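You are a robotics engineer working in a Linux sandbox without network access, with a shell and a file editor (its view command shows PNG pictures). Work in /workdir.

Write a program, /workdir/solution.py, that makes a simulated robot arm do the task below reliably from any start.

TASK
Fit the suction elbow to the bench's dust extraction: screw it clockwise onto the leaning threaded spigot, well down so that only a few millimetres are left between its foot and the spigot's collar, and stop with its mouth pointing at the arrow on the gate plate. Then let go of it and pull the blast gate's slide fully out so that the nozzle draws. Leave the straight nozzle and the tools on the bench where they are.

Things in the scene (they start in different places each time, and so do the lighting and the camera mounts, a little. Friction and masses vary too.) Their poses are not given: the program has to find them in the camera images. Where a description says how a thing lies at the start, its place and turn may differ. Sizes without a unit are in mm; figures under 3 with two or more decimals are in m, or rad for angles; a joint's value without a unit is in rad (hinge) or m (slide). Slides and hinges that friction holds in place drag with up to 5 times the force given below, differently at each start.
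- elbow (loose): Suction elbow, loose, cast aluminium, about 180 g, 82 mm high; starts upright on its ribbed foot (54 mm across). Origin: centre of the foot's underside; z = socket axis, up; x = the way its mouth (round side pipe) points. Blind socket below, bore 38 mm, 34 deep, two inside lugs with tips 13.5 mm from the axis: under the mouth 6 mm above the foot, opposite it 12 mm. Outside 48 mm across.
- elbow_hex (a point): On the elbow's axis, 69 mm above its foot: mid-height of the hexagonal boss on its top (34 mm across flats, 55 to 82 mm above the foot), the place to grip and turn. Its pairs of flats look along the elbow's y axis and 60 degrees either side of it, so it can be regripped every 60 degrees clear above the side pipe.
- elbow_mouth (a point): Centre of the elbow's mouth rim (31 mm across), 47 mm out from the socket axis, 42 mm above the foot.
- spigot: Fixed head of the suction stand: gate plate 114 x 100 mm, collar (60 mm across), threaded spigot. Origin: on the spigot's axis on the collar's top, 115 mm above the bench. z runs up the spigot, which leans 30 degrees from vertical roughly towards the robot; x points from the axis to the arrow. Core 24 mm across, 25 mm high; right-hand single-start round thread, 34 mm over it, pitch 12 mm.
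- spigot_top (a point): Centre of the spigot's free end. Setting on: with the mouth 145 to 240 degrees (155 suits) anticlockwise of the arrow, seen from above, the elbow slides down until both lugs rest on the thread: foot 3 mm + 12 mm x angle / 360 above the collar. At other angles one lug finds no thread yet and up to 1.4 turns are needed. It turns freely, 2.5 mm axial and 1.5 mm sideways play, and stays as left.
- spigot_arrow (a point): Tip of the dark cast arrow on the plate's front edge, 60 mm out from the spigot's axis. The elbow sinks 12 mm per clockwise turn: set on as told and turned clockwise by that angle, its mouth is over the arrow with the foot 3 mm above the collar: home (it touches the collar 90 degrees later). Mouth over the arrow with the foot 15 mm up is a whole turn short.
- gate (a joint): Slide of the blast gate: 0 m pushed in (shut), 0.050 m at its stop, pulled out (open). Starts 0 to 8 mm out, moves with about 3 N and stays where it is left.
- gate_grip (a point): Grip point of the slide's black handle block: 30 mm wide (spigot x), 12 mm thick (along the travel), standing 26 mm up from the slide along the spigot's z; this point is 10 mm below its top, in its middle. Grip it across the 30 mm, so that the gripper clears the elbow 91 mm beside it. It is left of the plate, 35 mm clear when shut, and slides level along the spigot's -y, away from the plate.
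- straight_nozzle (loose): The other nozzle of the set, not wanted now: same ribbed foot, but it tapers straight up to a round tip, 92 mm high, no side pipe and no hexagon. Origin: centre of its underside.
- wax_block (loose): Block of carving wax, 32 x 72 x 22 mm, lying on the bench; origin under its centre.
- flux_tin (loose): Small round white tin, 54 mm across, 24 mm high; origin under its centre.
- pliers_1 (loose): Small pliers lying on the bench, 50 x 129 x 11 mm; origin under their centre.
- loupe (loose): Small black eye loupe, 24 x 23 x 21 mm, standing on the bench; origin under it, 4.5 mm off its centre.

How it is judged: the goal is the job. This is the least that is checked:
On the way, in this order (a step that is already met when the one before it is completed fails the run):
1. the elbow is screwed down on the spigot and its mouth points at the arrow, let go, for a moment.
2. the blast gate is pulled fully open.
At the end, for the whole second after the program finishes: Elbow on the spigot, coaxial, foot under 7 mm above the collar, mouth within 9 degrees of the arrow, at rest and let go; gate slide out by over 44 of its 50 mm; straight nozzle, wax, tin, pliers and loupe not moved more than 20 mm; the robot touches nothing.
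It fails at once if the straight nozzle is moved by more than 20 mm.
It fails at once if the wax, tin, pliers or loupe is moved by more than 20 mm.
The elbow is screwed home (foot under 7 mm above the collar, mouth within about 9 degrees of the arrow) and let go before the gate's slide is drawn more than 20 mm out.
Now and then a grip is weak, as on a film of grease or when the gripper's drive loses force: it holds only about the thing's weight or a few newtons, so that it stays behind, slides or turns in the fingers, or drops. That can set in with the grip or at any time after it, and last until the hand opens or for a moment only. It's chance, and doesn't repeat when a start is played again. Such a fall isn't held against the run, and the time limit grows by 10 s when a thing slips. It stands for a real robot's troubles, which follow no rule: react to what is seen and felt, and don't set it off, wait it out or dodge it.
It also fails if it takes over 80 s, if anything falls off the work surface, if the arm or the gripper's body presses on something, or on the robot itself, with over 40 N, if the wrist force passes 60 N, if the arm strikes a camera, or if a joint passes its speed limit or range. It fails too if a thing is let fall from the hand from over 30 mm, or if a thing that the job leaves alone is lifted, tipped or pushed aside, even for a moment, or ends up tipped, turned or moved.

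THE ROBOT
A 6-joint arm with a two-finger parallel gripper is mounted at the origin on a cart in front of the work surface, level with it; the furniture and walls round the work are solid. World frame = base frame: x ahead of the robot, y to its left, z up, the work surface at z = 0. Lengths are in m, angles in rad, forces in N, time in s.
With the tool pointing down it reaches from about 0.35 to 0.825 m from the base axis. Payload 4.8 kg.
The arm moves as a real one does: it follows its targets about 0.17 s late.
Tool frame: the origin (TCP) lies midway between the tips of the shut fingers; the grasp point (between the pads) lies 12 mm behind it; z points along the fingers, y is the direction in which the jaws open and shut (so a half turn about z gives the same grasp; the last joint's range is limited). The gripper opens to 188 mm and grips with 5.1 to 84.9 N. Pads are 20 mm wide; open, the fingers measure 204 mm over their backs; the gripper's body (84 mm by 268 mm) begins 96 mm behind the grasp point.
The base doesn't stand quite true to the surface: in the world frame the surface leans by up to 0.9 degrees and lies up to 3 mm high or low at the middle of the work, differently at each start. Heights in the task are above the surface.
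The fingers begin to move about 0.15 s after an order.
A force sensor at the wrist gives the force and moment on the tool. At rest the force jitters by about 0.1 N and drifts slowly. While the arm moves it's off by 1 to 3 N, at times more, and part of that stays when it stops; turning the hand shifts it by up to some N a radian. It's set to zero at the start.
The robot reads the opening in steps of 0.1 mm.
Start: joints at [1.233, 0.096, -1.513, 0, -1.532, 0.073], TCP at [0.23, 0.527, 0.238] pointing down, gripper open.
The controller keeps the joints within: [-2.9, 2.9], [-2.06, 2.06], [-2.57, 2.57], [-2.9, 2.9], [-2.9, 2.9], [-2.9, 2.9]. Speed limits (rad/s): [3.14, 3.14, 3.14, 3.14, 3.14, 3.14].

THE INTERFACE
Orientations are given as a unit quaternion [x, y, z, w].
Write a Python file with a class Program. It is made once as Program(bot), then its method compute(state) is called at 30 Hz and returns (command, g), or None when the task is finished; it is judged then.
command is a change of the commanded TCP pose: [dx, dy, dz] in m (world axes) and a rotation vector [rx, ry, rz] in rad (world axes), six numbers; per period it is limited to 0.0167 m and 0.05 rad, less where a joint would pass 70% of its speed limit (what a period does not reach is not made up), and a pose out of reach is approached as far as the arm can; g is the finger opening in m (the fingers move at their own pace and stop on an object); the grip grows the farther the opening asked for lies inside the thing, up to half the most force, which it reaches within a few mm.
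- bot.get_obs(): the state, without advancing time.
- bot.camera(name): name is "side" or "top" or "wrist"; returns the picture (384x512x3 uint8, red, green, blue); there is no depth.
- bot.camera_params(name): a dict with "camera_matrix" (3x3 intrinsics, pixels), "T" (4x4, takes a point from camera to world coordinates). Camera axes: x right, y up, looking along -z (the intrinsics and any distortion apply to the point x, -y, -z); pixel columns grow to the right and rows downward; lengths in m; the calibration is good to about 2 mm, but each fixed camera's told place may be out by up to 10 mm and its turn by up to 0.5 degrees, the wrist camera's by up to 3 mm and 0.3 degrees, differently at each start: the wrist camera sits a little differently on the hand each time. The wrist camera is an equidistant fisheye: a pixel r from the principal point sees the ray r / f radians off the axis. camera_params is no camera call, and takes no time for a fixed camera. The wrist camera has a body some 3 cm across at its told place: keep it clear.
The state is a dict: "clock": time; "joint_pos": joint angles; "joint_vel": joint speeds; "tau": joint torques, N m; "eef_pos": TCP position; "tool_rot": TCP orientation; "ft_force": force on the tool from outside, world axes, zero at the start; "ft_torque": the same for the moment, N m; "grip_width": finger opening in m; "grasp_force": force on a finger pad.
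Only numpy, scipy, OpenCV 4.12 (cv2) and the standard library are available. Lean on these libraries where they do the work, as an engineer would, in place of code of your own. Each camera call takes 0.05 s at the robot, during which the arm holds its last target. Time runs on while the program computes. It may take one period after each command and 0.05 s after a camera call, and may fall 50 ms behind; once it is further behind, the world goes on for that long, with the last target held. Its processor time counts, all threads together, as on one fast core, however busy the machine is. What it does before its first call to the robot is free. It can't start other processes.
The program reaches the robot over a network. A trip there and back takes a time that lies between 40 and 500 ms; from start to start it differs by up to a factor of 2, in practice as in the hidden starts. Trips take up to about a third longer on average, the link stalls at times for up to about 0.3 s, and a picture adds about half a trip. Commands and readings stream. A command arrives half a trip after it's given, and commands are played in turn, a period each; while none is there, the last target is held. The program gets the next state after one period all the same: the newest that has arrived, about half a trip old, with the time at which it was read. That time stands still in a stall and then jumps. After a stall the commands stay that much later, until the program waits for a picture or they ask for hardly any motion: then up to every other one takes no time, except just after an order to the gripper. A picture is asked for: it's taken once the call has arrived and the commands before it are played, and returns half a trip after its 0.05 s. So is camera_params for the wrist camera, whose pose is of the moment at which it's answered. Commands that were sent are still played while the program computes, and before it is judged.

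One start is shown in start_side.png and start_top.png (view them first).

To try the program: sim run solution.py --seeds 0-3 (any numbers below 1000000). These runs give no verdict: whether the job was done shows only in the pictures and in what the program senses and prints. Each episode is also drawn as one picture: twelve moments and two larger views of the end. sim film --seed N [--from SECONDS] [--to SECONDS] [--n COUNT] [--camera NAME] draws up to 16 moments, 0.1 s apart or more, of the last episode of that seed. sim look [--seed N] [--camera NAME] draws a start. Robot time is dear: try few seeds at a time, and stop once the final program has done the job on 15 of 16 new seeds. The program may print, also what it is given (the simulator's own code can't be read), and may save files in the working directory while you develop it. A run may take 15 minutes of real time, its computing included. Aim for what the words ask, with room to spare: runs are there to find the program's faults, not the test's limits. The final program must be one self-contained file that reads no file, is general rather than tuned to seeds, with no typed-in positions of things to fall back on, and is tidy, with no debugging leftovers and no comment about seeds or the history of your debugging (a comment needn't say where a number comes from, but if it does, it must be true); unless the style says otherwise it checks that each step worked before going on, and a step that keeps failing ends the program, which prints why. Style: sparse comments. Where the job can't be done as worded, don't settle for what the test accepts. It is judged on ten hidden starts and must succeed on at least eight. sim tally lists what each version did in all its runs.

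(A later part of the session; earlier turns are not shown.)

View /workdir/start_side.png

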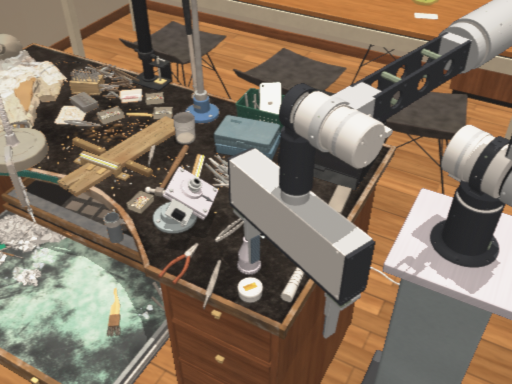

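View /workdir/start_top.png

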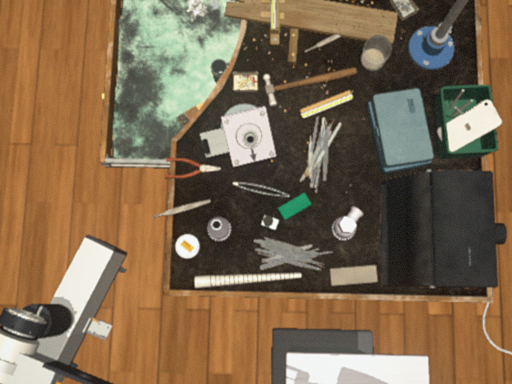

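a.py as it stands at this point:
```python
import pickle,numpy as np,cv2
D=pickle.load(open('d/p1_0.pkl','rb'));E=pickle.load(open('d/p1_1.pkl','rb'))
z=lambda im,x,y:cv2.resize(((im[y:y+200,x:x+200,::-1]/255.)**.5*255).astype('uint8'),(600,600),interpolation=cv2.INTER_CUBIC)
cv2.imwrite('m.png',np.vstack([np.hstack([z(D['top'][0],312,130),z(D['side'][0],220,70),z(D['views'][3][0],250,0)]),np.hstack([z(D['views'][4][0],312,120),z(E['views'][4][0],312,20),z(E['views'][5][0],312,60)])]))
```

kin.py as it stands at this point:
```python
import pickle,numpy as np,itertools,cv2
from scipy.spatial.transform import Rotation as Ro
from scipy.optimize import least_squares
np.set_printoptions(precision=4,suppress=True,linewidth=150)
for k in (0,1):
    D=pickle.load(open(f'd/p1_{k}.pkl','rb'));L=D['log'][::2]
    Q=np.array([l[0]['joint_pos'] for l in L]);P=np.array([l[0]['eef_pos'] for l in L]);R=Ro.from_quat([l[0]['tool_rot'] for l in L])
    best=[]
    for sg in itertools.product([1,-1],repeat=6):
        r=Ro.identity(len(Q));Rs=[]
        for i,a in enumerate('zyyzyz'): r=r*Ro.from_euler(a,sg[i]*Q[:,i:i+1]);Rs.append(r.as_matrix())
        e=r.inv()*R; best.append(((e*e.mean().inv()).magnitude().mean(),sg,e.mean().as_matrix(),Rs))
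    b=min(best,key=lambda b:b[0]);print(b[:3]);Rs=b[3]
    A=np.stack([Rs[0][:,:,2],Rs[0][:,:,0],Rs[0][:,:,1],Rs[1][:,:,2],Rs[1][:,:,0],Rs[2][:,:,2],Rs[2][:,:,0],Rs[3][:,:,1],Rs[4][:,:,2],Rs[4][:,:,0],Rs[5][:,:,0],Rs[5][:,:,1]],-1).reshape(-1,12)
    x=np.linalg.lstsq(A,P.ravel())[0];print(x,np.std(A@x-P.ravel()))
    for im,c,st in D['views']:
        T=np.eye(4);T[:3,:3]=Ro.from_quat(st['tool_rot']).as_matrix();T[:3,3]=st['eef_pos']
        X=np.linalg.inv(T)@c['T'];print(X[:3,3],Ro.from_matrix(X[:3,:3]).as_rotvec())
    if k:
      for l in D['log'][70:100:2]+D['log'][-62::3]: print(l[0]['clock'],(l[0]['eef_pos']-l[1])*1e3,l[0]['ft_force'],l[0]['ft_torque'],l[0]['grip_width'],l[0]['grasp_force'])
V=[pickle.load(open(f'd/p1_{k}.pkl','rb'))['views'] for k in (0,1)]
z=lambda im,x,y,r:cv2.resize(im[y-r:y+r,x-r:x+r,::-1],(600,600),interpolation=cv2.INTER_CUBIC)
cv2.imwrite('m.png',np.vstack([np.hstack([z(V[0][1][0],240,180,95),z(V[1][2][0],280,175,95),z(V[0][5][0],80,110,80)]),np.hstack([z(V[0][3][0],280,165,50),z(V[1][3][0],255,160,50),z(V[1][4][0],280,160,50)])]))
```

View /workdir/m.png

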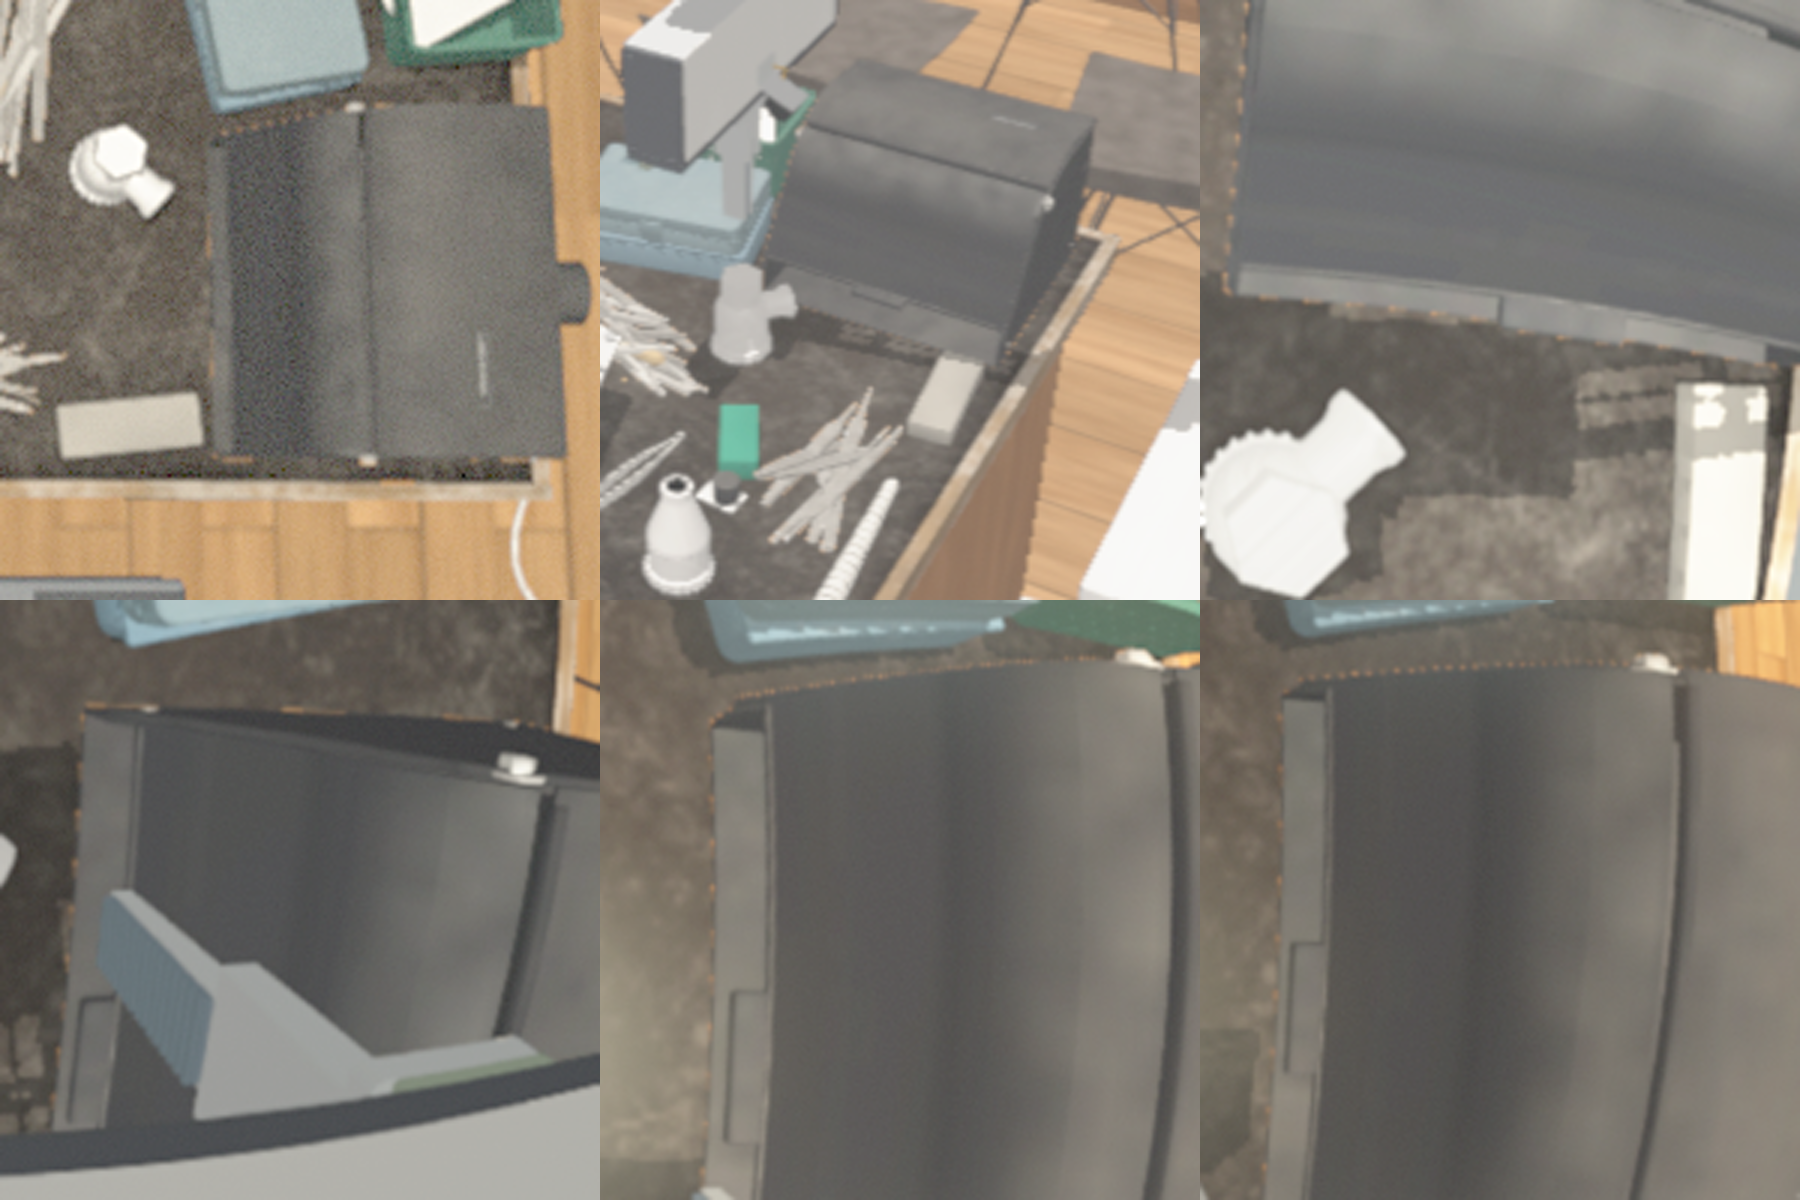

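```bash
cd /workdir; cat > a.py <<'E'
import pickle,numpy as np,cv2
from scipy.optimize import least_squares
from scipy.spatial.transform import Rotation as Ro
np.set_printoptions(precision=4,suppress=True,linewidth=150)
D=pickle.load(open('d/p1_0.pkl','rb'));E=pickle.load(open('d/p1_1.pkl','rb'))
def proj(c,P,fish=True):
    q=(P-c['T'][:3,3])@c['T'][:3,:3]*[1,-1,-1];K=c['camera_matrix'];r=np.hypot(q[0],q[1])
    return q[:2]*(np.arctan2(r,q[2])/r if fish else 1/q[2])*K[0,0]+K[:2,2]
def tri(*o):
    r=least_squares(lambda P:np.concatenate([proj(c,P,f)-uv for c,uv,f in o]),[.5,0,.1]);print(r.x,r.fun);return r.x
tri((D['views'][4][1],(312+517/3,120+165/3),1),(D['top'][1],(312+355/3,130+107/3),0),(D['views'][5][1],(450,201),1))
tri((D['views'][4][1],(312+85/3,120+110/3),1),(D['views'][3][1],(250+30/3,290/3),1))
tri((E['views'][4][1],(312+537/3,20+57/3),1),(E['views'][5][1],(312+455/3,60+62/3),1))
tri((D['side'][1],(220+447/3,70+203/3),0),(D['top'][1],(312+369/3,130+460/3),0))
a=lambda u,v:(145+(u+.5)*190/600-.5,85+(v+.5)*190/600-.5)
b=lambda u,v:((u-1200+.5)*160/600-.5,30+(v+.5)*160/600-.5)
pts={}
for n,p,q in [('bore',(388,324),(1390,437)),('tip',(385,497),(1559,549)),('bl',(199,128),(1205,260)),('br',(543,117),(1513,80)),('fr',(541,485),(1716,492)),('b1',(512,155),(1486,149)),('b2',(511,460),(1667,478)),('b3',(253,473),(1432,568)),('b4',(234,163),(1241,289))]:
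    pts[n]=tri((D['views'][1][1],a(*p),1),(D['views'][5][1],b(*q),1))
x=pts['fr']-pts['br'];y=pts['br']-pts['bl'];z=np.cross(x,y);x/=np.linalg.norm(x);z/=np.linalg.norm(z);R=np.c_[x,np.cross(z,x),z];print(R)
o=pts['bore']-z*.025
for n in pts: print(n,(pts[n]-o)@R*1e3)
c=D['views'][1][1]
for n,p,h in [('ar',(360,442),-8),('ar',(407,440),-8),('ar',(375,441),-8),('ar',(392,441),-8),('ar',(375,403),-8),('sl',(36,219),-15),('sl',(54,398),-15),('sl',(203,209),-15),('sl',(214,392),-15),('h',(78,265),-15),('h',(84,366),-15)]:
    print(n,least_squares(lambda P:proj(c,o+R@np.r_[P,h]/1e3)-a(*p),[0,0]).x)
E
python3 a.py
```

```text
[ 0.5448 -0.1347  0.1368] [ 0.3176  0.2721 -0.851   1.1437  0.1374 -0.7199]
[ 0.5407 -0.0533  0.0128] [ 0.3735 -0.9313  0.9852  0.438 ]
[ 0.548  -0.1307  0.1363] [ 0.3812  0.2488 -0.4183 -0.2986]
[ 0.3009 -0.1427  0.1114] [-0.2508 -0.0125  0.0638  0.185 ]
[0.5924 0.2026 0.1425] [ 0.0487  0.2246 -0.1469 -0.1906]
[0.5562 0.1928 0.085 ] [-0.0277 -0.1072  0.0628  0.0951]
[0.6402 0.2673 0.1385] [-0.0396 -0.2194  0.1694  0.1805]
[0.6664 0.1708 0.1378] [-0.0042 -0.0304  0.0159  0.0233]
[0.5699 0.1454 0.0848] [-0.0229 -0.0789  0.0405  0.0667]
[0.6523 0.1779 0.1365] [-0.0239 -0.1526  0.0838  0.1188]
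[0.5746 0.1568 0.0894] [ 0.0609  0.2215 -0.1174 -0.1878]
[0.5534 0.2333 0.0903] [ 0.122   0.5196 -0.3416 -0.4722]
[0.6313 0.2544 0.1376] [ 0.007   0.0383 -0.0287 -0.0318]
[[-0.8539  0.2587 -0.4516]
 [-0.2247 -0.9659 -0.1285]
 [-0.4695 -0.0083  0.8829]]
bore [-0.  0. 25.]
tip [60.0877  0.5994 -8.1813]
bl [-53.4685 -50.0878  -8.4465]
br [-53.8839  49.9195  -8.4465]
fr [59.1605 49.9195 -8.4465]
b1 [-42.873   39.3538  -4.1641]
b2 [50.3597 40.007  -7.9237]
b3 [ 50.8824 -39.3627  -7.4161]
b4 [-42.6526 -39.976   -3.5533]
ar [41.9274 -6.631 ]
ar [41.9546  7.6376]
ar [41.8153 -2.085 ]
ar [42.0551  3.0704]
ar [29.8887 -1.8138]
sl [ -29.2822 -102.2315]
sl [  26.6596 -101.3789]
sl [-29.4134 -50.6868]
sl [ 26.3975 -50.509 ]
h [-14.5499 -89.9023]
h [ 16.7644 -90.6083]
```

```bash
cd /workdir; cat > vis.py <<'E'
"""Screws the suction elbow onto the leaning spigot, then pulls the blast gate open."""
from collections import deque

import cv2
import numpy as np
from scipy.ndimage import map_coordinates, maximum_filter
from scipy.optimize import least_squares
from scipy.spatial.transform import Rotation

MM = 1e-3
DEG = np.pi / 180
LEAN = 30 * DEG
COLLAR_HEIGHT = 115 * MM
SPIGOT_LENGTH = 25 * MM
PLATE_Z = -8 * MM
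SLIDE_Z = -15 * MM
HANDLE_Y = -91 * MM
inv = np.linalg.inv
norm = np.linalg.norm


# ---------------------------------------------------------------- geometry

def shift(x=0.0, y=0.0, z=0.0):
    T = np.eye(4)
    T[:3, 3] = x, y, z
    return T


def pose(v):
    T = shift(*v[:3])
    T[:3, :3] = cv2.Rodrigues(np.array(v[3:], float))[0]
    return T


def turn(x=0.0, y=0.0, z=0.0):
    return pose([0, 0, 0, x, y, z])


def rotvec(T):
    return Rotation.from_matrix(T[:3, :3]).as_rotvec()


def apply(T, points):
    return points @ T[:3, :3].T + T[:3, 3]


def wrap(angle):
    return (angle + np.pi) % (2 * np.pi) - np.pi


def heading(T):
    return np.arctan2(T[1, 0], T[0, 0])


def tilt(T):
    return np.arccos(np.clip(T[2, 2], -1, 1))


# ---------------------------------------------------------------- shapes
# A shape is a list of (contrast, convex parts); contrast is 1 for light on dark, -1 for dark on light.

def rings(*profile, n=36):
    a = np.arange(n) * 2 * np.pi / n
    return np.vstack([np.c_[r * np.cos(a), r * np.sin(a), np.full(n, z)] for r, z in profile]) * MM


def side_pipe(*profile):
    return apply(shift(z=42 * MM) @ turn(y=np.pi / 2), rings(*profile, n=24))


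def box(xs, ys, zs):
    return np.array([(x, y, z) for x in xs for y in ys for z in zs]) * MM


ELBOW = [(1, [rings((26, 0), (26, 10)), rings((24, 0), (24, 42), (19, 54)),
              rings((19.5, 55), (19.5, 81.5), n=6),
              side_pipe((13.5, 0), (13.5, 42)), side_pipe((13.5, 40), (15.5, 47))])]
STAND = [(1, [box((-54, 60), (-50, 50), (-9, -24)), box((-28, 28), (-95, 0), (-15, -17))]),
         (-1, [rings((8, 25))]),
         (-1, [np.array([(60, 0, -7.5), (42, 7.5, -7.5), (42, -7.5, -7.5)]) * MM, box((31, 44), (-2.6, 2.6), (-7.5,))])]


# ---------------------------------------------------------------- vision

class View:
    def __init__(self, image, params, fisheye):
        self.K, self.T, self.fisheye = params["camera_matrix"], params["T"], fisheye
        # The weakest colour channel keeps bare metal bright and dims wood and paint.
        self.grey = image.min(axis=2).astype(np.float32)
        soft = cv2.GaussianBlur(np.log(self.grey + 30), (0, 0), 1.0)
        slope = np.dstack([cv2.Sobel(soft, -1, 1, 0), cv2.Sobel(soft, -1, 0, 1)]) / 8
        self.edges = slope / (norm(slope, axis=2, keepdims=True) + 0.06)

    def project(self, T, points):
        q = apply(inv(self.T) @ T, points) * [1, -1, -1]
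        r = np.hypot(q[:, 0], q[:, 1]) + 1e-12
        scale = np.arctan2(r, q[:, 2]) / r if self.fisheye else 1 / q[:, 2]
        return q[:, :2] * scale[:, None] * np.diag(self.K)[:2] + self.K[:2, 2]

    def point_at(self, pixel, height):
        x, y = (pixel - self.K[:2, 2]) / np.diag(self.K)[:2]
        r = np.hypot(x, y) + 1e-12
        ray = self.T[:3, :3] @ [x, -y, -r / np.tan(r) if self.fisheye else -1]
        return self.T[:3, 3] + ray * (height - self.T[2, 3]) / ray[2]

    def outline(self, shape, T, step=2.0):
        """Model points on the shape's visible outline, their pixels and light-to-dark normals."""
        found = []
        for contrast, parts in shape:
            hulls = [self.hull(T, part) for part in parts]
            for i, (corners, pixels, normals) in enumerate(hulls):
                arc = np.r_[0, np.cumsum(norm(np.diff(pixels, axis=0), axis=1))]
                at = np.arange(step / 2, arc[-1], step)
                points = np.column_stack([np.interp(at, arc, c) for c in corners.T])
                uv = self.project(T, points)
                seen = np.all((uv > 3) & (uv < np.array(self.grey.shape[::-1]) - 4), axis=1)
                for j, (_, px, n) in enumerate(hulls):
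                    if j != i:
                        seen &= (uv @ n.T - np.sum(px[:-1] * n, axis=1)).max(axis=1) > 0
                found.append((points[seen], uv[seen], contrast * normals[np.searchsorted(arc, at) - 1][seen]))
        return [np.vstack(column) for column in zip(*found)]

    def hull(self, T, part):
        uv = self.project(T, part)
        order = cv2.convexHull(uv.astype(np.float32), returnPoints=False).ravel()
        order = np.r_[order, order[0]]
        sides = np.diff(uv[order], axis=0)
        return part[order], uv[order], sides[:, ::-1] * [1, -1] / (norm(sides, axis=1)[:, None] + 1e-12)

    def match(self, shape, T, reach=0, stride=1):
        """Best edge agreement (0 to 1) within reach pixels, and the pose slid level to there."""
        _, uv, normals = self.outline(shape, T)
        if len(uv) < 10:
            return 0.0, T
        offsets = np.mgrid[-reach:reach + 1:stride, -reach:reach + 1:stride].reshape(2, -1).T
        width = self.grey.shape[1]
        index = (np.rint(uv).astype(int) @ [1, width]) + (offsets @ [1, width])[:, None]
        edges = self.edges.reshape(-1, 2).take(index, axis=0, mode="clip")
        scores = -edges.reshape(len(offsets), -1) @ normals.ravel().astype(np.float32) / len(uv)
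        origin = self.project(T, np.zeros((1, 3)))[0] + offsets[scores.argmax()]
        return scores.max(), shift(*(self.point_at(origin, T[2, 3]) - T[:3, 3])) @ T

    def edge_points(self, shape, T, reach):
        """Pairs each outline point with the sharpest light-to-dark step along its normal."""
        points, uv, normals = self.outline(shape, T)
        s = np.arange(-reach - 1, reach + 1.01, 0.25)
        lines = uv[:, None] + s[:, None] * normals[:, None]
        profile = map_coordinates(self.grey, [lines[..., 1], lines[..., 0]], order=1, mode="nearest")
        drop, s = profile[:, :-8] - profile[:, 8:], s[4:-4]
        peak = (drop / (profile[:, 8:] + 150)).argmax(axis=1)
        strength = drop[np.arange(len(uv)), peak]
        weight = np.maximum(drop - 0.5 * strength[:, None], 1e-6) * (np.abs(s - s[peak][:, None]) < 1.8)
        offset = weight @ s / weight.sum(axis=1)
        good = (strength > 12) & (np.abs(s[peak]) < reach)
        return points[good], (uv + offset[:, None] * normals)[good], normals[good]


def peaks(response, floor, count):
    rows, cols = np.nonzero((response == maximum_filter(response, 15)) & (response > floor))
    return np.c_[cols, rows][np.argsort(-response[rows, cols])][:count].astype(float)


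def reachable(point):
    return 0.28 < np.hypot(*point[:2]) < 0.85 and abs(np.arctan2(point[1], point[0])) < 55 * DEG


def best(matches):
    return max(matches, key=lambda m: m[0], default=(0.0, None))


def spot_stand(view):
    """Tries the stand's outline at every small dark hole that could be the spigot's bore."""
    holes = cv2.morphologyEx(np.log(view.grey + 30), cv2.MORPH_BLACKHAT,
                             cv2.getStructuringElement(cv2.MORPH_ELLIPSE, (11, 11)))
    blur = lambda s: cv2.GaussianBlur(holes, (0, 0), s)
    tops = [view.point_at(p, COLLAR_HEIGHT + SPIGOT_LENGTH * np.cos(LEAN)) for p in peaks(blur(2) - blur(5), 0.1, 40)]
    return best(view.match(STAND, shift(*top) @ turn(z=np.arctan2(-top[1], -top[0]) + yaw) @ turn(y=LEAN)
                           @ shift(z=-SPIGOT_LENGTH), 2)
                for top in list(filter(reachable, tops))[:5] for yaw in np.arange(-60, 61, 4) * DEG)


def blobs(view, height):
    mask = cv2.GaussianBlur(view.grey, (0, 0), 0.8) > 75
    depth = cv2.GaussianBlur(cv2.distanceTransform(mask.astype(np.uint8), cv2.DIST_L2, 5), (0, 0), 1)
    out = []
    for p in peaks(depth, 4, 200):
        point = view.point_at(p, height)
        radius = depth[int(p[1]), int(p[0])] * norm(point - view.T[:3, 3]) / view.K[0, 0]
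        if reachable(point) and 14 * MM < radius < 38 * MM:
            out.append(point)
    return out


def spot_elbows(view):
    found = [best(view.match(ELBOW, shift(p[0], p[1]) @ turn(z=yaw), 6) for yaw in np.arange(0, 360, 12) * DEG)
             for p in blobs(view, 35 * MM)]
    return sorted(found, key=lambda m: -m[0])


def fit(sightings, place, sigma, reaches=(8, 4, 2, 2)):
    """Fits parameters x (prior spread sigma) so that place(x, i) lays sighting i's shape on its picture."""
    x = np.zeros(len(sigma))
    for reach in reaches:
        pairs = [view.edge_points(shape, place(x * sigma, i), reach) for i, (view, shape) in enumerate(sightings)]

        def residuals(x):
            misses = np.concatenate([np.sum((view.project(place(x * sigma, i), p) - uv) * n, axis=1)
                                     for i, ((view, _), (p, uv, n)) in enumerate(zip(sightings, pairs))])
            scale = reach / 4
            return np.r_[np.sign(misses) * scale * np.sqrt(np.log1p((misses / scale) ** 2)), 0.5 * x]

        x = least_squares(residuals, x, max_nfev=8).x
    return x * sigma
E
cat > t1.py <<'E'
from vis import *
import pickle,time
np.set_printoptions(precision=3,suppress=True,linewidth=150)
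def draw(im,v,shape,T,size=500,r=None):
    _,uv,n=v.outline(shape,T);c=(uv.min(0)+uv.max(0))/2;r=r or (uv.max(0)-uv.min(0)).max()/2+10;k=size/2/r
    M=np.array([[k,0,size/2-k*c[0]],[0,k,size/2-k*c[1]]]);o=cv2.warpAffine(im[...,::-1],M,(size,size),flags=cv2.INTER_CUBIC)
    for p in uv@M[:,:2].T+M[:,2]: cv2.circle(o,tuple(np.rint(p).astype(int)),1,(0,0,255),-1)
    return o
if __name__=='__main__':
  rows=[];R=[]
  for k in (0,1):
    D=pickle.load(open(f'd/p1_{k}.pkl','rb'));top=View(*D['top'],False)
    t=time.process_time();sc,S=spot_stand(top);print(sc,S[:3,3],time.process_time()-t)
    el=spot_elbows(top);print([(round(float(s),2),T[:2,3]) for s,T in el],time.process_time()-t)
    V=[View(v[0],v[1],True) for v in D['views']]
    sc,S=V[0].match(STAND,S,30,2);sc2,E=best(V[3].match(ELBOW,el[0][1]@turn(z=a*DEG),30,2) for a in range(-18,19,6));print(sc,sc2)
    sg=[(v,STAND) for v in V[:3]]+[(v,ELBOW) for v in V[3:5]]+[(V[5],STAND)]
    def place(x,i):
        v,sh=sg[i];return v.T@pose(x[:6])@inv(v.T)@(S@pose(x[6:12]) if sh is STAND else E@pose(x[12:]))
    x=fit(sg,place,np.array([2*MM]*3+[.2*DEG]*3+[.01]*3+[1*DEG,1*DEG,5*DEG]+[.01,.01,.004,.5*DEG,.5*DEG,.1]))
    print(x.reshape(-1,6)/([MM]*3+[DEG]*3),tilt(S@pose(x[6:12]))/DEG,(S@pose(x[6:12]))[:3,3],[v.match(s,place(x,i))[0] for i,(v,s) in enumerate(sg)],time.process_time()-t)
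    rows+=[draw(D['views'][i][0],*sg[i],place(x,i),480) for i in range(6)]
    R.append((pose(x[:6]),S@pose(x[6:12]),E@pose(x[12:])))
  pickle.dump(R,open('d/R.pkl','wb'))
  cv2.imwrite('m.png',np.vstack([np.hstack(rows[i:i+4]) for i in (0,4,8)]))
E
OMP_NUM_THREADS=1 OPENBLAS_NUM_THREADS=1 python3 t1.py
```

View /workdir/m.png

```text
0.6793288 [0.614 0.203 0.115] 0.14161433299999993
[(0.81, array([0.525, 0.024])), (0.62, array([0.437, 0.297])), (0.53, array([0.612, 0.169])), (0.5, array([0.327, 0.04 ])), (0.5, array([ 0.853, -0.054])), (0.49, array([0.588, 0.094])), (0.49, array([ 0.331, -0.016])), (0.49, array([0.327, 0.017])), (0.48, array([ 0.709, -0.29 ])), (0.47, array([0.645, 0.086])), (0.46, array([0.595, 0.227])), (0.45, array([0.369, 0.13 ])), (0.45, array([0.302, 0.351])), (0.39, array([0.378, 0.189])), (0.37, array([ 0.675, -0.242])), (0.32, array([0.655, 0.53 ])), (0.31, array([0.619, 0.231])), (0.31, array([0.596, 0.546])), (0.27, array([0.608, 0.503]))] 0.7340260499999999
0.6925481 0.7722136
[[ 0.544 -1.535 -0.89   0.072  0.168  0.172]
 [-0.915 -1.792  4.35  -0.683 -1.544  0.239]
 [ 0.837  2.492  4.01  -0.034  0.504  0.442]] 28.461750227245275 [0.605 0.206 0.119] [np.float32(0.7194903), np.float32(0.725793), np.float32(0.71404976), np.float32(0.8274562), np.float32(0.818039), np.float32(0.6479112)] 1.2024516109999999
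0.69021225 [0.636 0.255 0.115] 0.1530973790000001
[(0.78, array([0.421, 0.036])), (0.59, array([0.418, 0.319])), (0.51, array([0.649, 0.216])), (0.49, array([0.577, 0.108])), (0.48, array([0.325, 0.017])), (0.47, array([0.316, 0.043])), (0.47, array([0.308, 0.069])), (0.47, array([0.316, 0.042])), (0.46, array([0.316, 0.045])), (0.44, array([0.358, 0.141])), (0.44, array([0.808, 0.227])), (0.43, array([0.375, 0.203])), (0.42, array([ 0.837, -0.029])), (0.42, array([0.63 , 0.103])), (0.4, array([0.617, 0.262])), (0.4, array([ 0.675, -0.278])), (0.37, array([ 0.837, -0.178])), (0.32, array([0.646, 0.538])), (0.31, array([0.579, 0.557])), (0.27, array([0.594, 0.51 ]))] 0.8019103190000001
0.5243371 0.76634204
[[-2.499 -3.001  1.607  0.291 -0.002  0.458]
 [-3.26   0.798 -6.823 -1.154 -2.561  1.739]
 [-3.906  1.282 -1.618  0.084  0.406  1.189]] 27.442827476283977 [0.646 0.245 0.111] [np.float32(0.7272669), np.float32(0.75841767), np.float32(0.71900386), np.float32(0.7916668), np.float32(0.7711087), np.float32(0.730971)] 1.292287418
```

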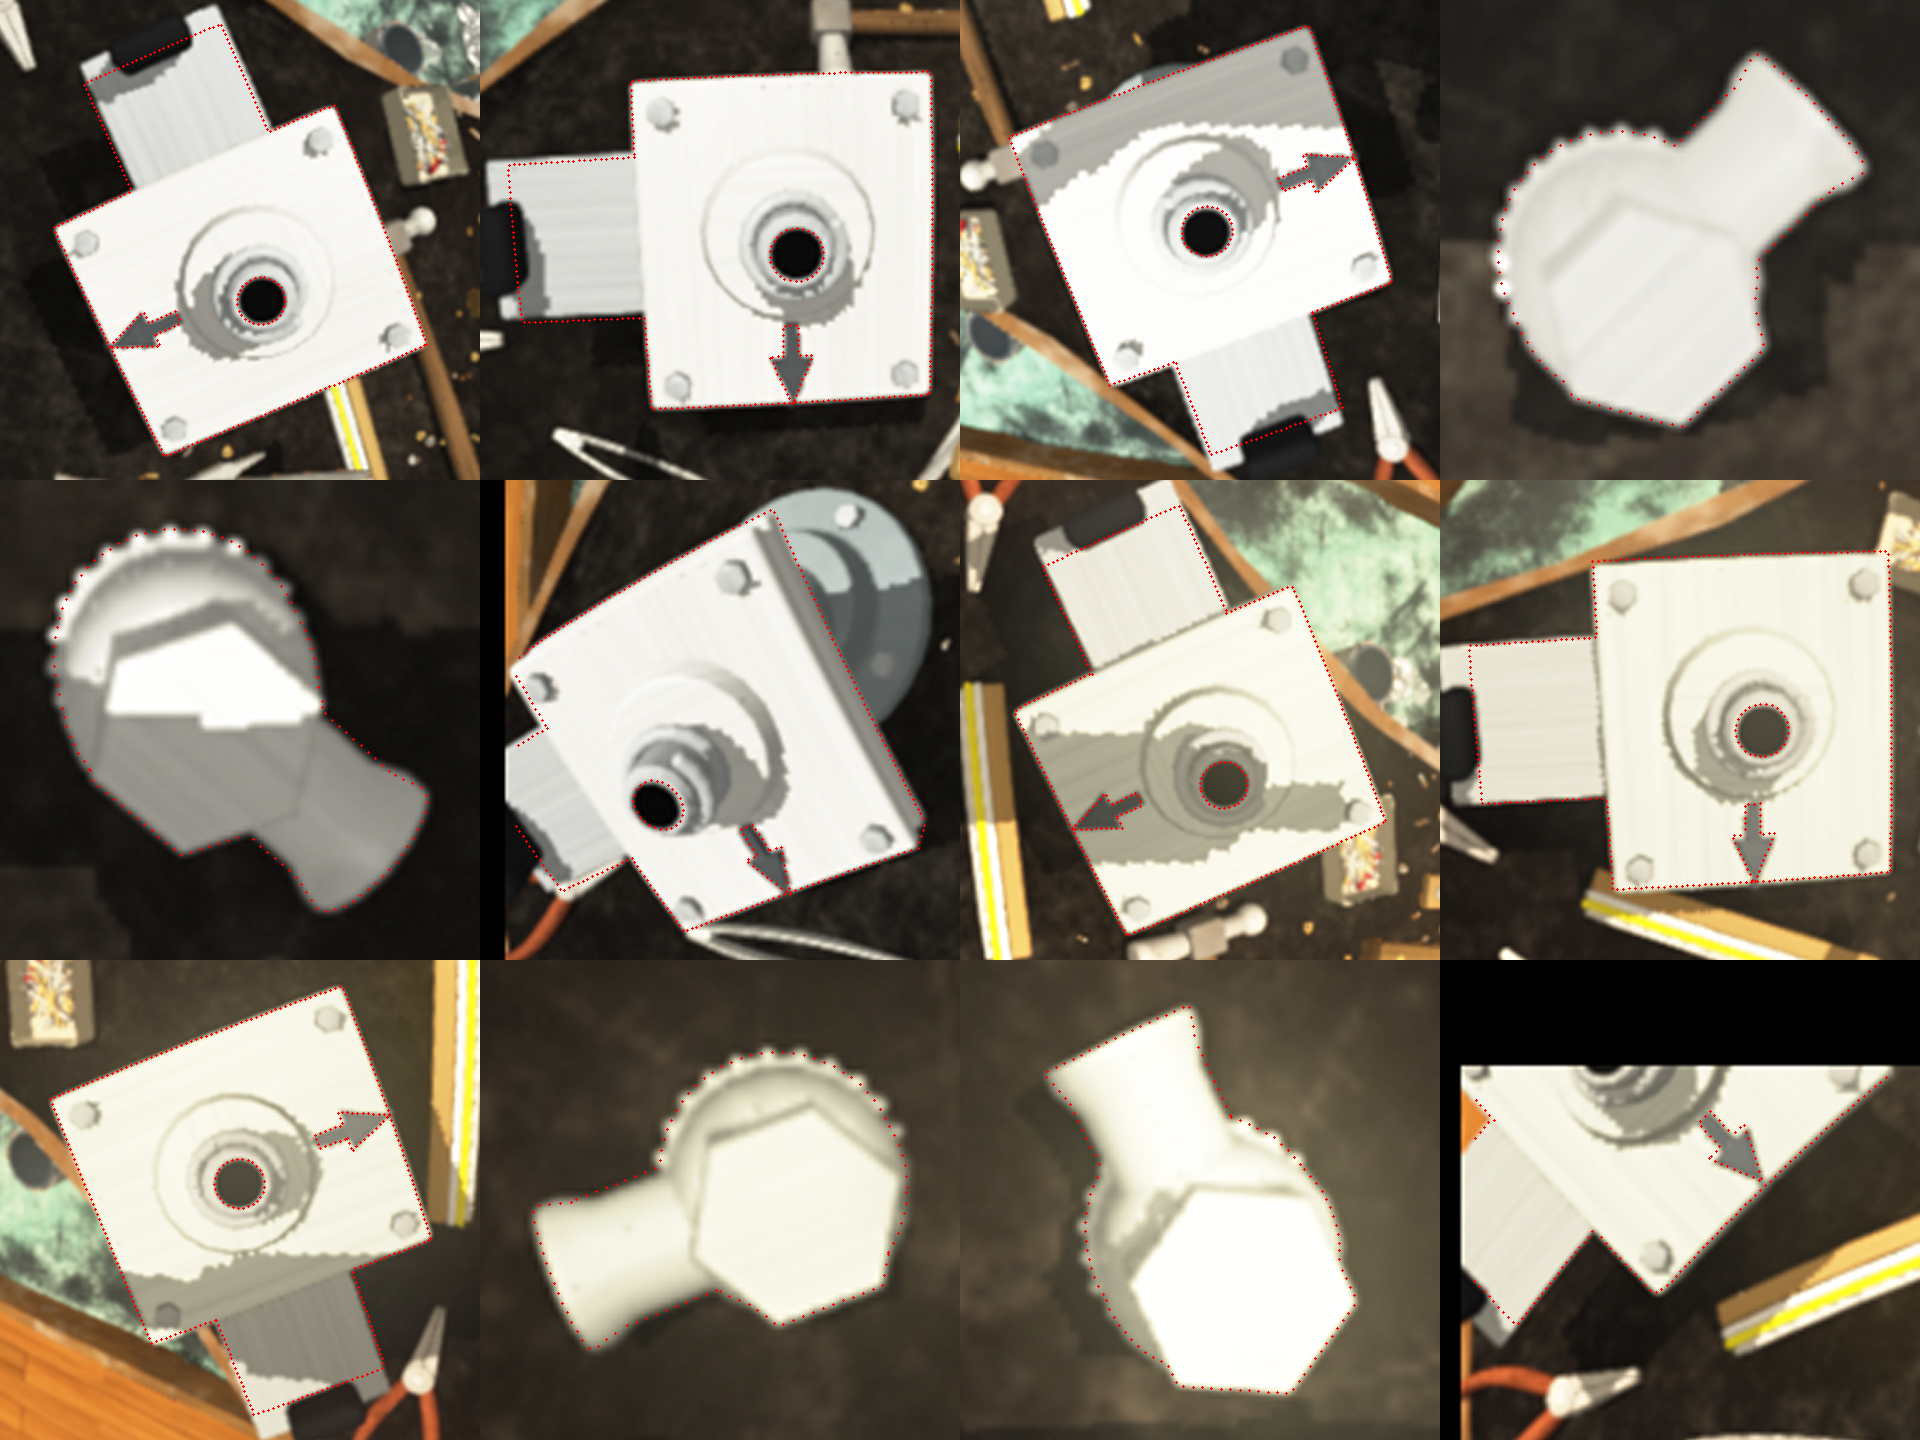

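```bash
cd /workdir; cat > t2.py <<'E'
from t1 import *
R=pickle.load(open('d/R.pkl','rb'))
for k in (0,1):
  for use in ([0,1,2],[0,1,2,4,5]):
    D=pickle.load(open(f'd/p1_{k}.pkl','rb'));H,S,E=R[k]
    V=[View(v[0],v[1],True) for v in D['views']]
    obs=[]
    for i in use:
        v=V[i];p,uv,n=v.edge_points(STAND,v.T@H@inv(v.T)@S,2);m=p/MM
        cls=np.where(m[:,2]>20,0,np.where(abs(m[:,2]+7.5)<.01,1,np.where(abs(m[:,2]+9)<.01,2,np.where((m[:,1]<-52)&(m[:,1]>-93),3,-1))))
        g=cls>=0;obs.append((v,m[g],uv[g],n[g],cls[g]))
    def res(x):
        out=[];d=x[12:]
        for v,m,uv,n,c in obs:
            m=m.copy();m[c==0,:2]*=1+d[0]/8
            m[c==1]+=[d[1],0,d[2]]
            m[c==2]+=[d[3],0,d[4]]
            m[c==3,0]*=1+d[5]/28;m[c==3]+=[d[6],0,d[7]]
            out.append(np.sum((v.project(v.T@pose(x[:6]*U)@inv(v.T)@S@pose(x[6:12]*U),m*MM)-uv)*n,1)+d[8])
        return np.r_[np.concatenate(out),x[:3]*.1,x[3:6]*1]
    U=np.array([MM]*3+[DEG]*3)
    r=least_squares(res,np.zeros(21),loss='soft_l1',f_scale=.3);x=r.x;S2=S@pose(x[6:12]*U)
    print(k,x[:6],S2[:3,3]/MM,tilt(S2)/DEG,S2[2,1]/DEG,'\n   ',x[12:],np.median(abs(r.fun)))
E
OMP_NUM_THREADS=1 python3 t2.py
```

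```text
0 [-0.083  0.517  0.234 -0.359  0.061  0.1  ] [605.648 205.921 121.112] 29.886706734100066 -0.32735418391150534 
    [-0.492  1.385 -0.077  1.683 -1.715  0.069 -0.034 -2.06  -0.087] 0.09357892831697241
0 [-0.1   -0.471 -0.756 -0.128  0.043  0.264] [605.709 205.967 120.808] 29.771929560350937 -0.543518401524246 
    [-0.577  1.61   0.091  1.484  0.058  0.189 -0.171 -0.823 -0.231] 0.10881648183565404
1 [-2.892 -0.981  2.872 -0.084 -0.025 -0.128] [646.494 245.408 111.937] 29.087463247705266 0.06303269373835828 
    [-0.5    1.741 -0.505  1.63   0.056 -0.065 -0.404  3.107 -0.323] 0.21288925644424678
1 [-3.759 -0.472  0.786 -0.146 -0.249  0.529] [645.499 244.831 113.715] 29.151199932548856 -0.30548988900408836 
    [-0.467  1.575 -0.293  1.653 -0.249  0.112 -0.246  1.004 -0.279] 0.22664908356494706
```

```bash
cd /workdir; python3 - <<'E'
s=open('vis.py').read()
a=s.index('ELBOW = [');b=s.index('# ---------------------------------------------------------------- vision')
s=s[:a]+'''ELBOW = [(1, [rings((26, 0), (26, 10)), rings((24, 0), (24, 42), (19, 54)),
              rings((19.5, 55), (19.5, 81.5), n=6),
              side_pipe((15.5, 10), (13.2, 39)), side_pipe((13.2, 39), (15.5, 47))])]
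PLATE = box((-52.2, 61.8), (-50, 50), (-9, -24))
MARKS = [(-1, [rings((7.5, 25))]),
         (-1, [np.array([(61.7, 0, -7.6), (43.7, 7.5, -7.6), (43.7, -7.5, -7.6)]) * MM,
               box((32.5, 46), (-2.6, 2.6), (-7.6,))])]
STAND = [(1, [PLATE])] + MARKS


'''+s[b:]
open('vis.py','w').write(s)
E
cat > arm.py <<'E'


# ---------------------------------------------------------------- arm

DT = 1 / 30
FLIP = turn(x=np.pi)
PAD_DEPTH = 12 * MM
WIDE_OPEN = 188 * MM
ROLL_LIMIT = 2.75


class Failure(Exception):
    pass


def forward(q):
    return (shift(z=0.2439) @ turn(z=q[0]) @ shift(y=0.0108) @ turn(y=q[1]) @ shift(z=0.3863) @ turn(y=-q[2])
            @ shift(z=0.5367) @ turn(z=q[3]) @ shift(y=-0.0526) @ turn(y=-q[4]) @ shift(z=0.3692)
            @ turn(z=q[5] + np.pi))


def difference(start, goal):
    return np.r_[goal[:3, 3] - start[:3, 3], rotvec(goal @ inv(start))]


def joints_for(T):
    def error(q):
        return (forward([*q, 0]) - T)[:3, 2:].ravel()

    q = least_squares(error, [np.arctan2(T[1, 3], T[0, 3]), 0, -1.9, 0, -1.1], method="lm", xtol=1e-4).x
    return np.r_[q, heading(inv(forward([*q, 0])) @ T)]


def ease(duration):
    """Progress from 0 to 1, a value per period, with a smooth start and stop."""
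    n = max(2, round(duration / DT))
    t = (np.arange(n) + 0.5) / n
    rate = np.sin(np.pi / 2 * np.minimum(np.minimum(t, 1 - t) / min(0.5, 0.6 / duration), 1)) ** 2
    return np.cumsum(rate) / rate.sum()


class Arm:
    """Motions are generators that yield one command per period."""

    def __init__(self, bot):
        self.bot = bot
        self.state = None
        self.target = None
        self.fresh = True
        self.opening = WIDE_OPEN
        self.recent = deque(maxlen=5)

    def update(self, state):
        self.fresh = self.state is None or state["clock"] > self.state["clock"]
        self.state = state
        if self.fresh:
            self.recent.append(state)

    @property
    def tool(self):
        return pose([*self.state["eef_pos"], *Rotation.from_quat(self.state["tool_rot"]).as_rotvec()])

    @property
    def width(self):
        return self.state["grip_width"]

    @property
    def force(self):
        return np.mean([s["ft_force"] for s in self.recent][-3:], axis=0)

    def spread(self, key):
        return np.max(np.ptp([s[key] for s in self.recent], axis=0))

    def step(self, T):
        command, self.target = difference(self.target, T), T
        return command

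    def wait(self, duration, until=lambda: False):
        for _ in range(round(duration / DT)):
            if until():
                return
            yield np.zeros(6)

    def settle(self):
        """Waits for the arm to arrive and makes up what the controller dropped on the way."""
        def arrived():
            miss = difference(self.tool, self.target)
            return norm(miss[:3]) < 1 * MM and norm(miss[3:]) < 0.01 and self.spread("eef_pos") < 0.3 * MM

        yield from self.wait(1.8, arrived)
        if not arrived() and self.spread("eef_pos") < 0.3 * MM:
            goal, self.target = self.target, self.tool
            yield from self.move(goal)
            yield from self.wait(1.8, arrived)

    def move(self, goal, speed=0.3, spin=1.3, until=lambda: False):
        """Moves in a straight line, rolling the hand the way that stays within the last joint's range."""
        start = self.target
        roll = 0.0
        if norm(difference(start, goal)[3:]) > 0.3:
            roll = joints_for(goal)[5] - joints_for(start)[5]
        change = difference(start, goal @ turn(z=-roll))
        cruise = max(norm(change[:3]) / speed, norm(change[3:] + roll * start[:3, 2]) / spin, abs(roll) / 1.7)
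        for s in ease(cruise + 0.6):
            if until():
                return
            T = turn(*s * change[3:]) @ start @ turn(z=s * roll)
            T[:3, 3] = start[:3, 3] + s * change[:3]
            yield self.step(T)

    def feel(self, path, progress, bias, stop, give, slack=3.0):
        """Follows path(s), yielding to force in the directions that the matrix give passes.

        Returns the progress made and whether stop(force) ended the motion.
        """
        offset, s, stale = np.zeros(3), 0.0, 0
        for s in progress:
            stale = 0 if self.fresh else stale + 1
            while stale > 2 and not self.fresh:
                yield np.zeros(6)
            force = self.force - bias
            if stop(force):
                return s, True
            push = give @ force
            offset += push * np.clip(norm(push) - slack, 0, 15) / (norm(push) + 1e-9) * 0.3 * MM * DT
            yield self.step(shift(*offset) @ path(s))
        return s, False

    def grip(self):
        self.opening = 0.0
        yield from self.wait(0.3)
        yield from self.wait(2.0, lambda: self.spread("grip_width") < 0.25 * MM
                             and (self.state["grasp_force"] > 1 or self.width < 2 * MM))

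    def open(self, opening):
        self.opening = opening
        yield from self.wait(2.0, lambda: self.width > opening - 4 * MM)
E
cat > task0.py <<'E'
import pickle,time
np.set_printoptions(precision=2,suppress=True,linewidth=150)
U=np.array([MM]*3+[DEG]*3)
GRIP_HEIGHT=70*MM
def hex_grip(k): return shift(z=GRIP_HEIGHT-PAD_DEPTH)@turn(z=k)@FLIP
def seat(a): return shift(z=3*MM+12*MM*a/2/np.pi)@turn(z=a)
class Program:
    def __init__(s,bot): s.bot=bot;s.arm=Arm(bot);s.gen=s.run();s.mount=None;s.D={'views':[],'log':[]};s.tag=''
    def compute(s,st):
        s.arm.update(st);c=next(s.gen,None)
        s.D['log'].append((st,s.arm.target,s.tag))
        if c is None: pickle.dump(s.D,open(f'd/p2_{s.id}.pkl','wb'));return None
        return c,s.arm.opening
    def look(s):
        yield from s.arm.settle()
        im=s.bot.camera('wrist');s.arm.update(s.bot.get_obs())
        if s.mount is None:
            P=s.bot.camera_params('wrist');s.K=P['camera_matrix'];s.mount=inv(s.arm.tool)@P['T']
        P={'camera_matrix':s.K,'T':s.arm.tool@s.mount};s.D['views'].append((im,P,s.arm.tool));print('look',s.arm.state['clock'],difference(s.arm.tool,s.arm.target)/U)
        return View(im,P,True)
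    def run(s):
        A=s.arm;s.D['top']=(s.bot.camera('top'),s.bot.camera_params('top'));s.id=int(s.D['top'][1]['T'][0,3]*1e5);print(s.id)
        top=View(*s.D['top'],False);sc,S=spot_stand(top);el=spot_elbows(top);E=el[0][1];print(sc,el[0][0],el[1][0])
        yield from A.wait(.2);A.target=A.tool
        sg=[]
        for a in (-90*DEG,90*DEG):
            yield from A.move(S@turn(z=a)@shift(-.035,0,.065)@FLIP);sg.append(((yield from s.look()),STAND))
        sc,S=best(sg[0][0].match(STAND,S@turn(y=-LEAN)@turn(z=a*DEG)@turn(y=LEAN),30,2) for a in (-3,0,3))
        q=joints_for(E@hex_grip(0))[5];k=min((60*DEG,120*DEG),key=lambda k:abs(wrap(q-k)))
        A.opening=.1
        yield from A.move(E@hex_grip(k)@shift(-.07,0,-.1));sg.append(((yield from s.look()),ELBOW))
        sc2,E=best(sg[-1][0].match(ELBOW,E@turn(z=a*DEG),30,2) for a in range(-18,19,6));print(sc,sc2)
        A.opening=.08
        yield from A.move(E@hex_grip(k)@shift(0,0,-.04));sg.append(((yield from s.look()),ELBOW))
        def place(x,i):
            v,sh=sg[i];return v.T@pose(x[:6])@inv(v.T)@(S@pose(x[6:12]) if sh is STAND else E@pose(x[12:]))
        x=fit(sg,place,np.array([2*MM]*3+[.2*DEG]*3+[.01]*3+[.5*DEG,.5*DEG,5*DEG]+[.01,.01,.004,.5*DEG,.5*DEG,.1]))
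        print(x.reshape(-1,6)/U,np.array([v.match(sh,place(x,i))[0] for i,(v,sh) in enumerate(sg)]))
        S=S@pose(x[6:12]);E=E@pose(x[12:]);s.mount=s.mount@inv(pose(x[:6]));print(S[:3,3]/MM,tilt(S)/DEG,S[2,1]/DEG,E[:3,3]/MM);s.D.update(S=S,E=E,k=k)
        s.tag='grip';yield from A.move(E@hex_grip(k),.1);yield from A.settle();yield from A.grip();print(A.width,A.state['grasp_force'],A.force)
        s.tag='lift';yield from A.move(shift(z=.15)@A.target,.2);yield from s.look()
        a0=170*DEG;G=hex_grip(k)
        s.tag='carry';yield from A.move(S@shift(z=.04)@seat(a0)@G,.2);yield from s.look()
        yield from A.move(S@shift(z=.021)@seat(a0)@G,.1);yield from A.settle()
        z=S[:3,2];side=np.eye(3)-np.outer(z,z);b=A.force;T=A.target;s.tag='insert'
        r=yield from A.feel(lambda d:T@shift(z=d),np.arange(0,.025,.008*DT),b,lambda f:f@z>4 or norm(f)>20,side,2)
        h=(inv(S@seat(a0))@A.tool@inv(G))[:3,3]/MM;print(r,h);yield from A.wait(.5)
        h=(inv(S@seat(a0))@A.tool@inv(G))[:3,3]/MM;print(r,h)
        if abs(h[2])>4: return
        yield from A.move(A.target@shift(z=(inv(A.target)@A.tool)[2,3]-.0015));s.tag='screw';T=A.target
        r=yield from A.feel(lambda a:T@shift(z=.012*a/2/np.pi)@turn(z=a),ease(4)*a0,b,lambda f:norm(f)>30,np.eye(3),4);print(r)
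        yield from A.wait(.6);s.tag='release';yield from A.open(.08);yield from s.look()
        yield from A.move(A.target@shift(z=-.05));yield from s.look();A.opening=.06
        H=S@shift(0,-.095,SLIDE_Z+.017-PAD_DEPTH)@turn(z=np.pi/2)@FLIP
        yield from A.move(H@shift(z=-.12));yield from s.look();s.tag='down';T=A.target
        r=yield from A.feel(lambda d:T@shift(z=d),ease(2.5)*.118,A.force,lambda f:norm(f)>8,side*0);print(r);yield from s.look()
        b=A.force;yield from A.grip();print(A.width);T=A.target;y=S[:3,1];s.tag='pull'
        r=yield from A.feel(lambda d:shift(*-y*d)@T,np.arange(0,.052,.015*DT),b,lambda f:norm(f)>22,np.eye(3)-np.outer(y,y));print(r)
        yield from A.open(.06);yield from A.move(A.target@shift(z=-.06));yield from s.look()
E
cat vis.py arm.py task0.py > probe2.py; sim run probe2.py --seeds 2,4
```

```text
seed 2: ran (46.21 s, 0.83 s of it while the program computed)
  peaks (forces smoothed over 0.04 s; joint_speed as a share of its limit): {'wrist_N': 21.47, 'joint_speed': 0.51}
  printed:
    27394
    0.69189143 0.80287164 0.6112009
    look 6.2167 [ 0.15 -0.33  0.09  0.    0.   -0.04]
    look 9.7583 [ 0.28 -0.45  0.16 -0.   -0.02 -0.01]
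    look 13.7583 [ 0.13 -0.22  0.01 -0.   -0.01 -0.1 ]
    0.63051283 0.79029906
    look 15.5917 [ 0.17 -0.79  0.03 -0.03 -0.02 -0.07]
    [[-0.14 -2.4  -0.8   0.11 -0.09  0.29]
     [ 0.44 -1.41  1.43 -0.58  0.16  0.1 ]
     [ 1.9   2.19 -1.04 -0.19 -0.06 -2.3 ]] [0.72 0.74 0.8  0.81]
    [601.23 272.04 116.02] 30.167684831737837 -0.4537157328450801 [445.23   0.    -1.04]
    0.0338 42.36176138743758 [ 0.   -0.16 -0.11]
    look 19.7583 [ 0.16 -0.32  0.12 -0.01 -0.02 -0.03]
    look 22.625 [ 0.16 -0.27  0.01 -0.02 -0.01  0.02]
    (np.float64(0.0224), True) [-0.17  0.37  1.19]
    (np.float64(0.0224), True) [-0.01  0.46  0.93]
    (np.float64(2.96705972839036), False)
    look 33.0 [-0.4  -0.04 -0.13  0.03  0.06  0.  ]
    look 34.475 [ 0.17 -0.25  0.18  0.04 -0.01 -0.01]
    look 36.0833 [ 0.36 -0.58 -0.01  0.02  0.01 -0.04]
    (np.float64(0.118), False)
    look 39.025 [ 0.13 -0.34 -0.06  0.02  0.02 -0.02]
    0.029744
    (np.float64(0.051500000000000004), False)
    look 44.825 [ 0.26 -0.4   0.2   0.04 -0.   -0.03]
seed 4: ran (48.14 s, 0.88 s of it while the program computed)
  peaks (forces smoothed over 0.04 s; joint_speed as a share of its limit): {'wrist_N': 21.55, 'joint_speed': 0.54}
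  printed:
    30322
    0.6852543 0.82158905 0.5959008
    look 6.6333 [-0.06  0.    0.33 -0.   -0.02  0.01]
    look 10.2667 [-0.02  0.06 -0.09 -0.02 -0.02  0.03]
    look 13.6333 [-0.1   0.1  -0.02  0.01  0.01 -0.  ]
    0.65103054 0.7282253
    look 15.3417 [-0.36 -0.23 -0.07 -0.03  0.06 -0.  ]
    [[ 0.09  0.61  0.56 -0.01  0.08  0.36]
     [-0.65  0.47  0.61  0.65 -0.36 -1.06]
     [ 1.37 -0.89  1.63 -0.83  0.34 -0.48]] [0.72 0.74 0.78 0.8 ]
    [626.84 204.7  115.86] 29.637709441562766 0.03514216509286628 [422.63 313.15   1.63]
    0.0338 42.38261333088758 [-0.01  0.13  0.53]
    look 19.7167 [ 0.21 -0.24  0.08 -0.04 -0.04  0.01]
    look 22.85 [-0.03 -0.02 -0.35 -0.01  0.03 -0.  ]
    (np.float64(0.024800000000000003), True) [ 0.11 -0.17 -0.67]
    (np.float64(0.024800000000000003), True) [ 0.26 -0.38 -0.97]
    (np.float64(2.96705972839036), False)
    look 34.1167 [-0.19 -0.1  -0.   -0.03  0.    0.02]
    look 35.6583 [-0.03  0.1   0.08  0.   -0.02  0.01]
    look 37.6917 [-0.   -0.03 -0.09 -0.01 -0.01  0.  ]
    (np.float64(0.118), False)
    look 40.7583 [-0.08  0.04 -0.1  -0.   -0.    0.  ]
    0.029744
    (np.float64(0.051500000000000004), False)
    look 46.7333 [ 0.04  0.1   0.21  0.01 -0.03  0.01]
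seed 2 drawn, picture: /workdir/pics/film_6_2.png
seed 4 drawn, picture: /workdir/pics/film_6_4.png
2 run
```

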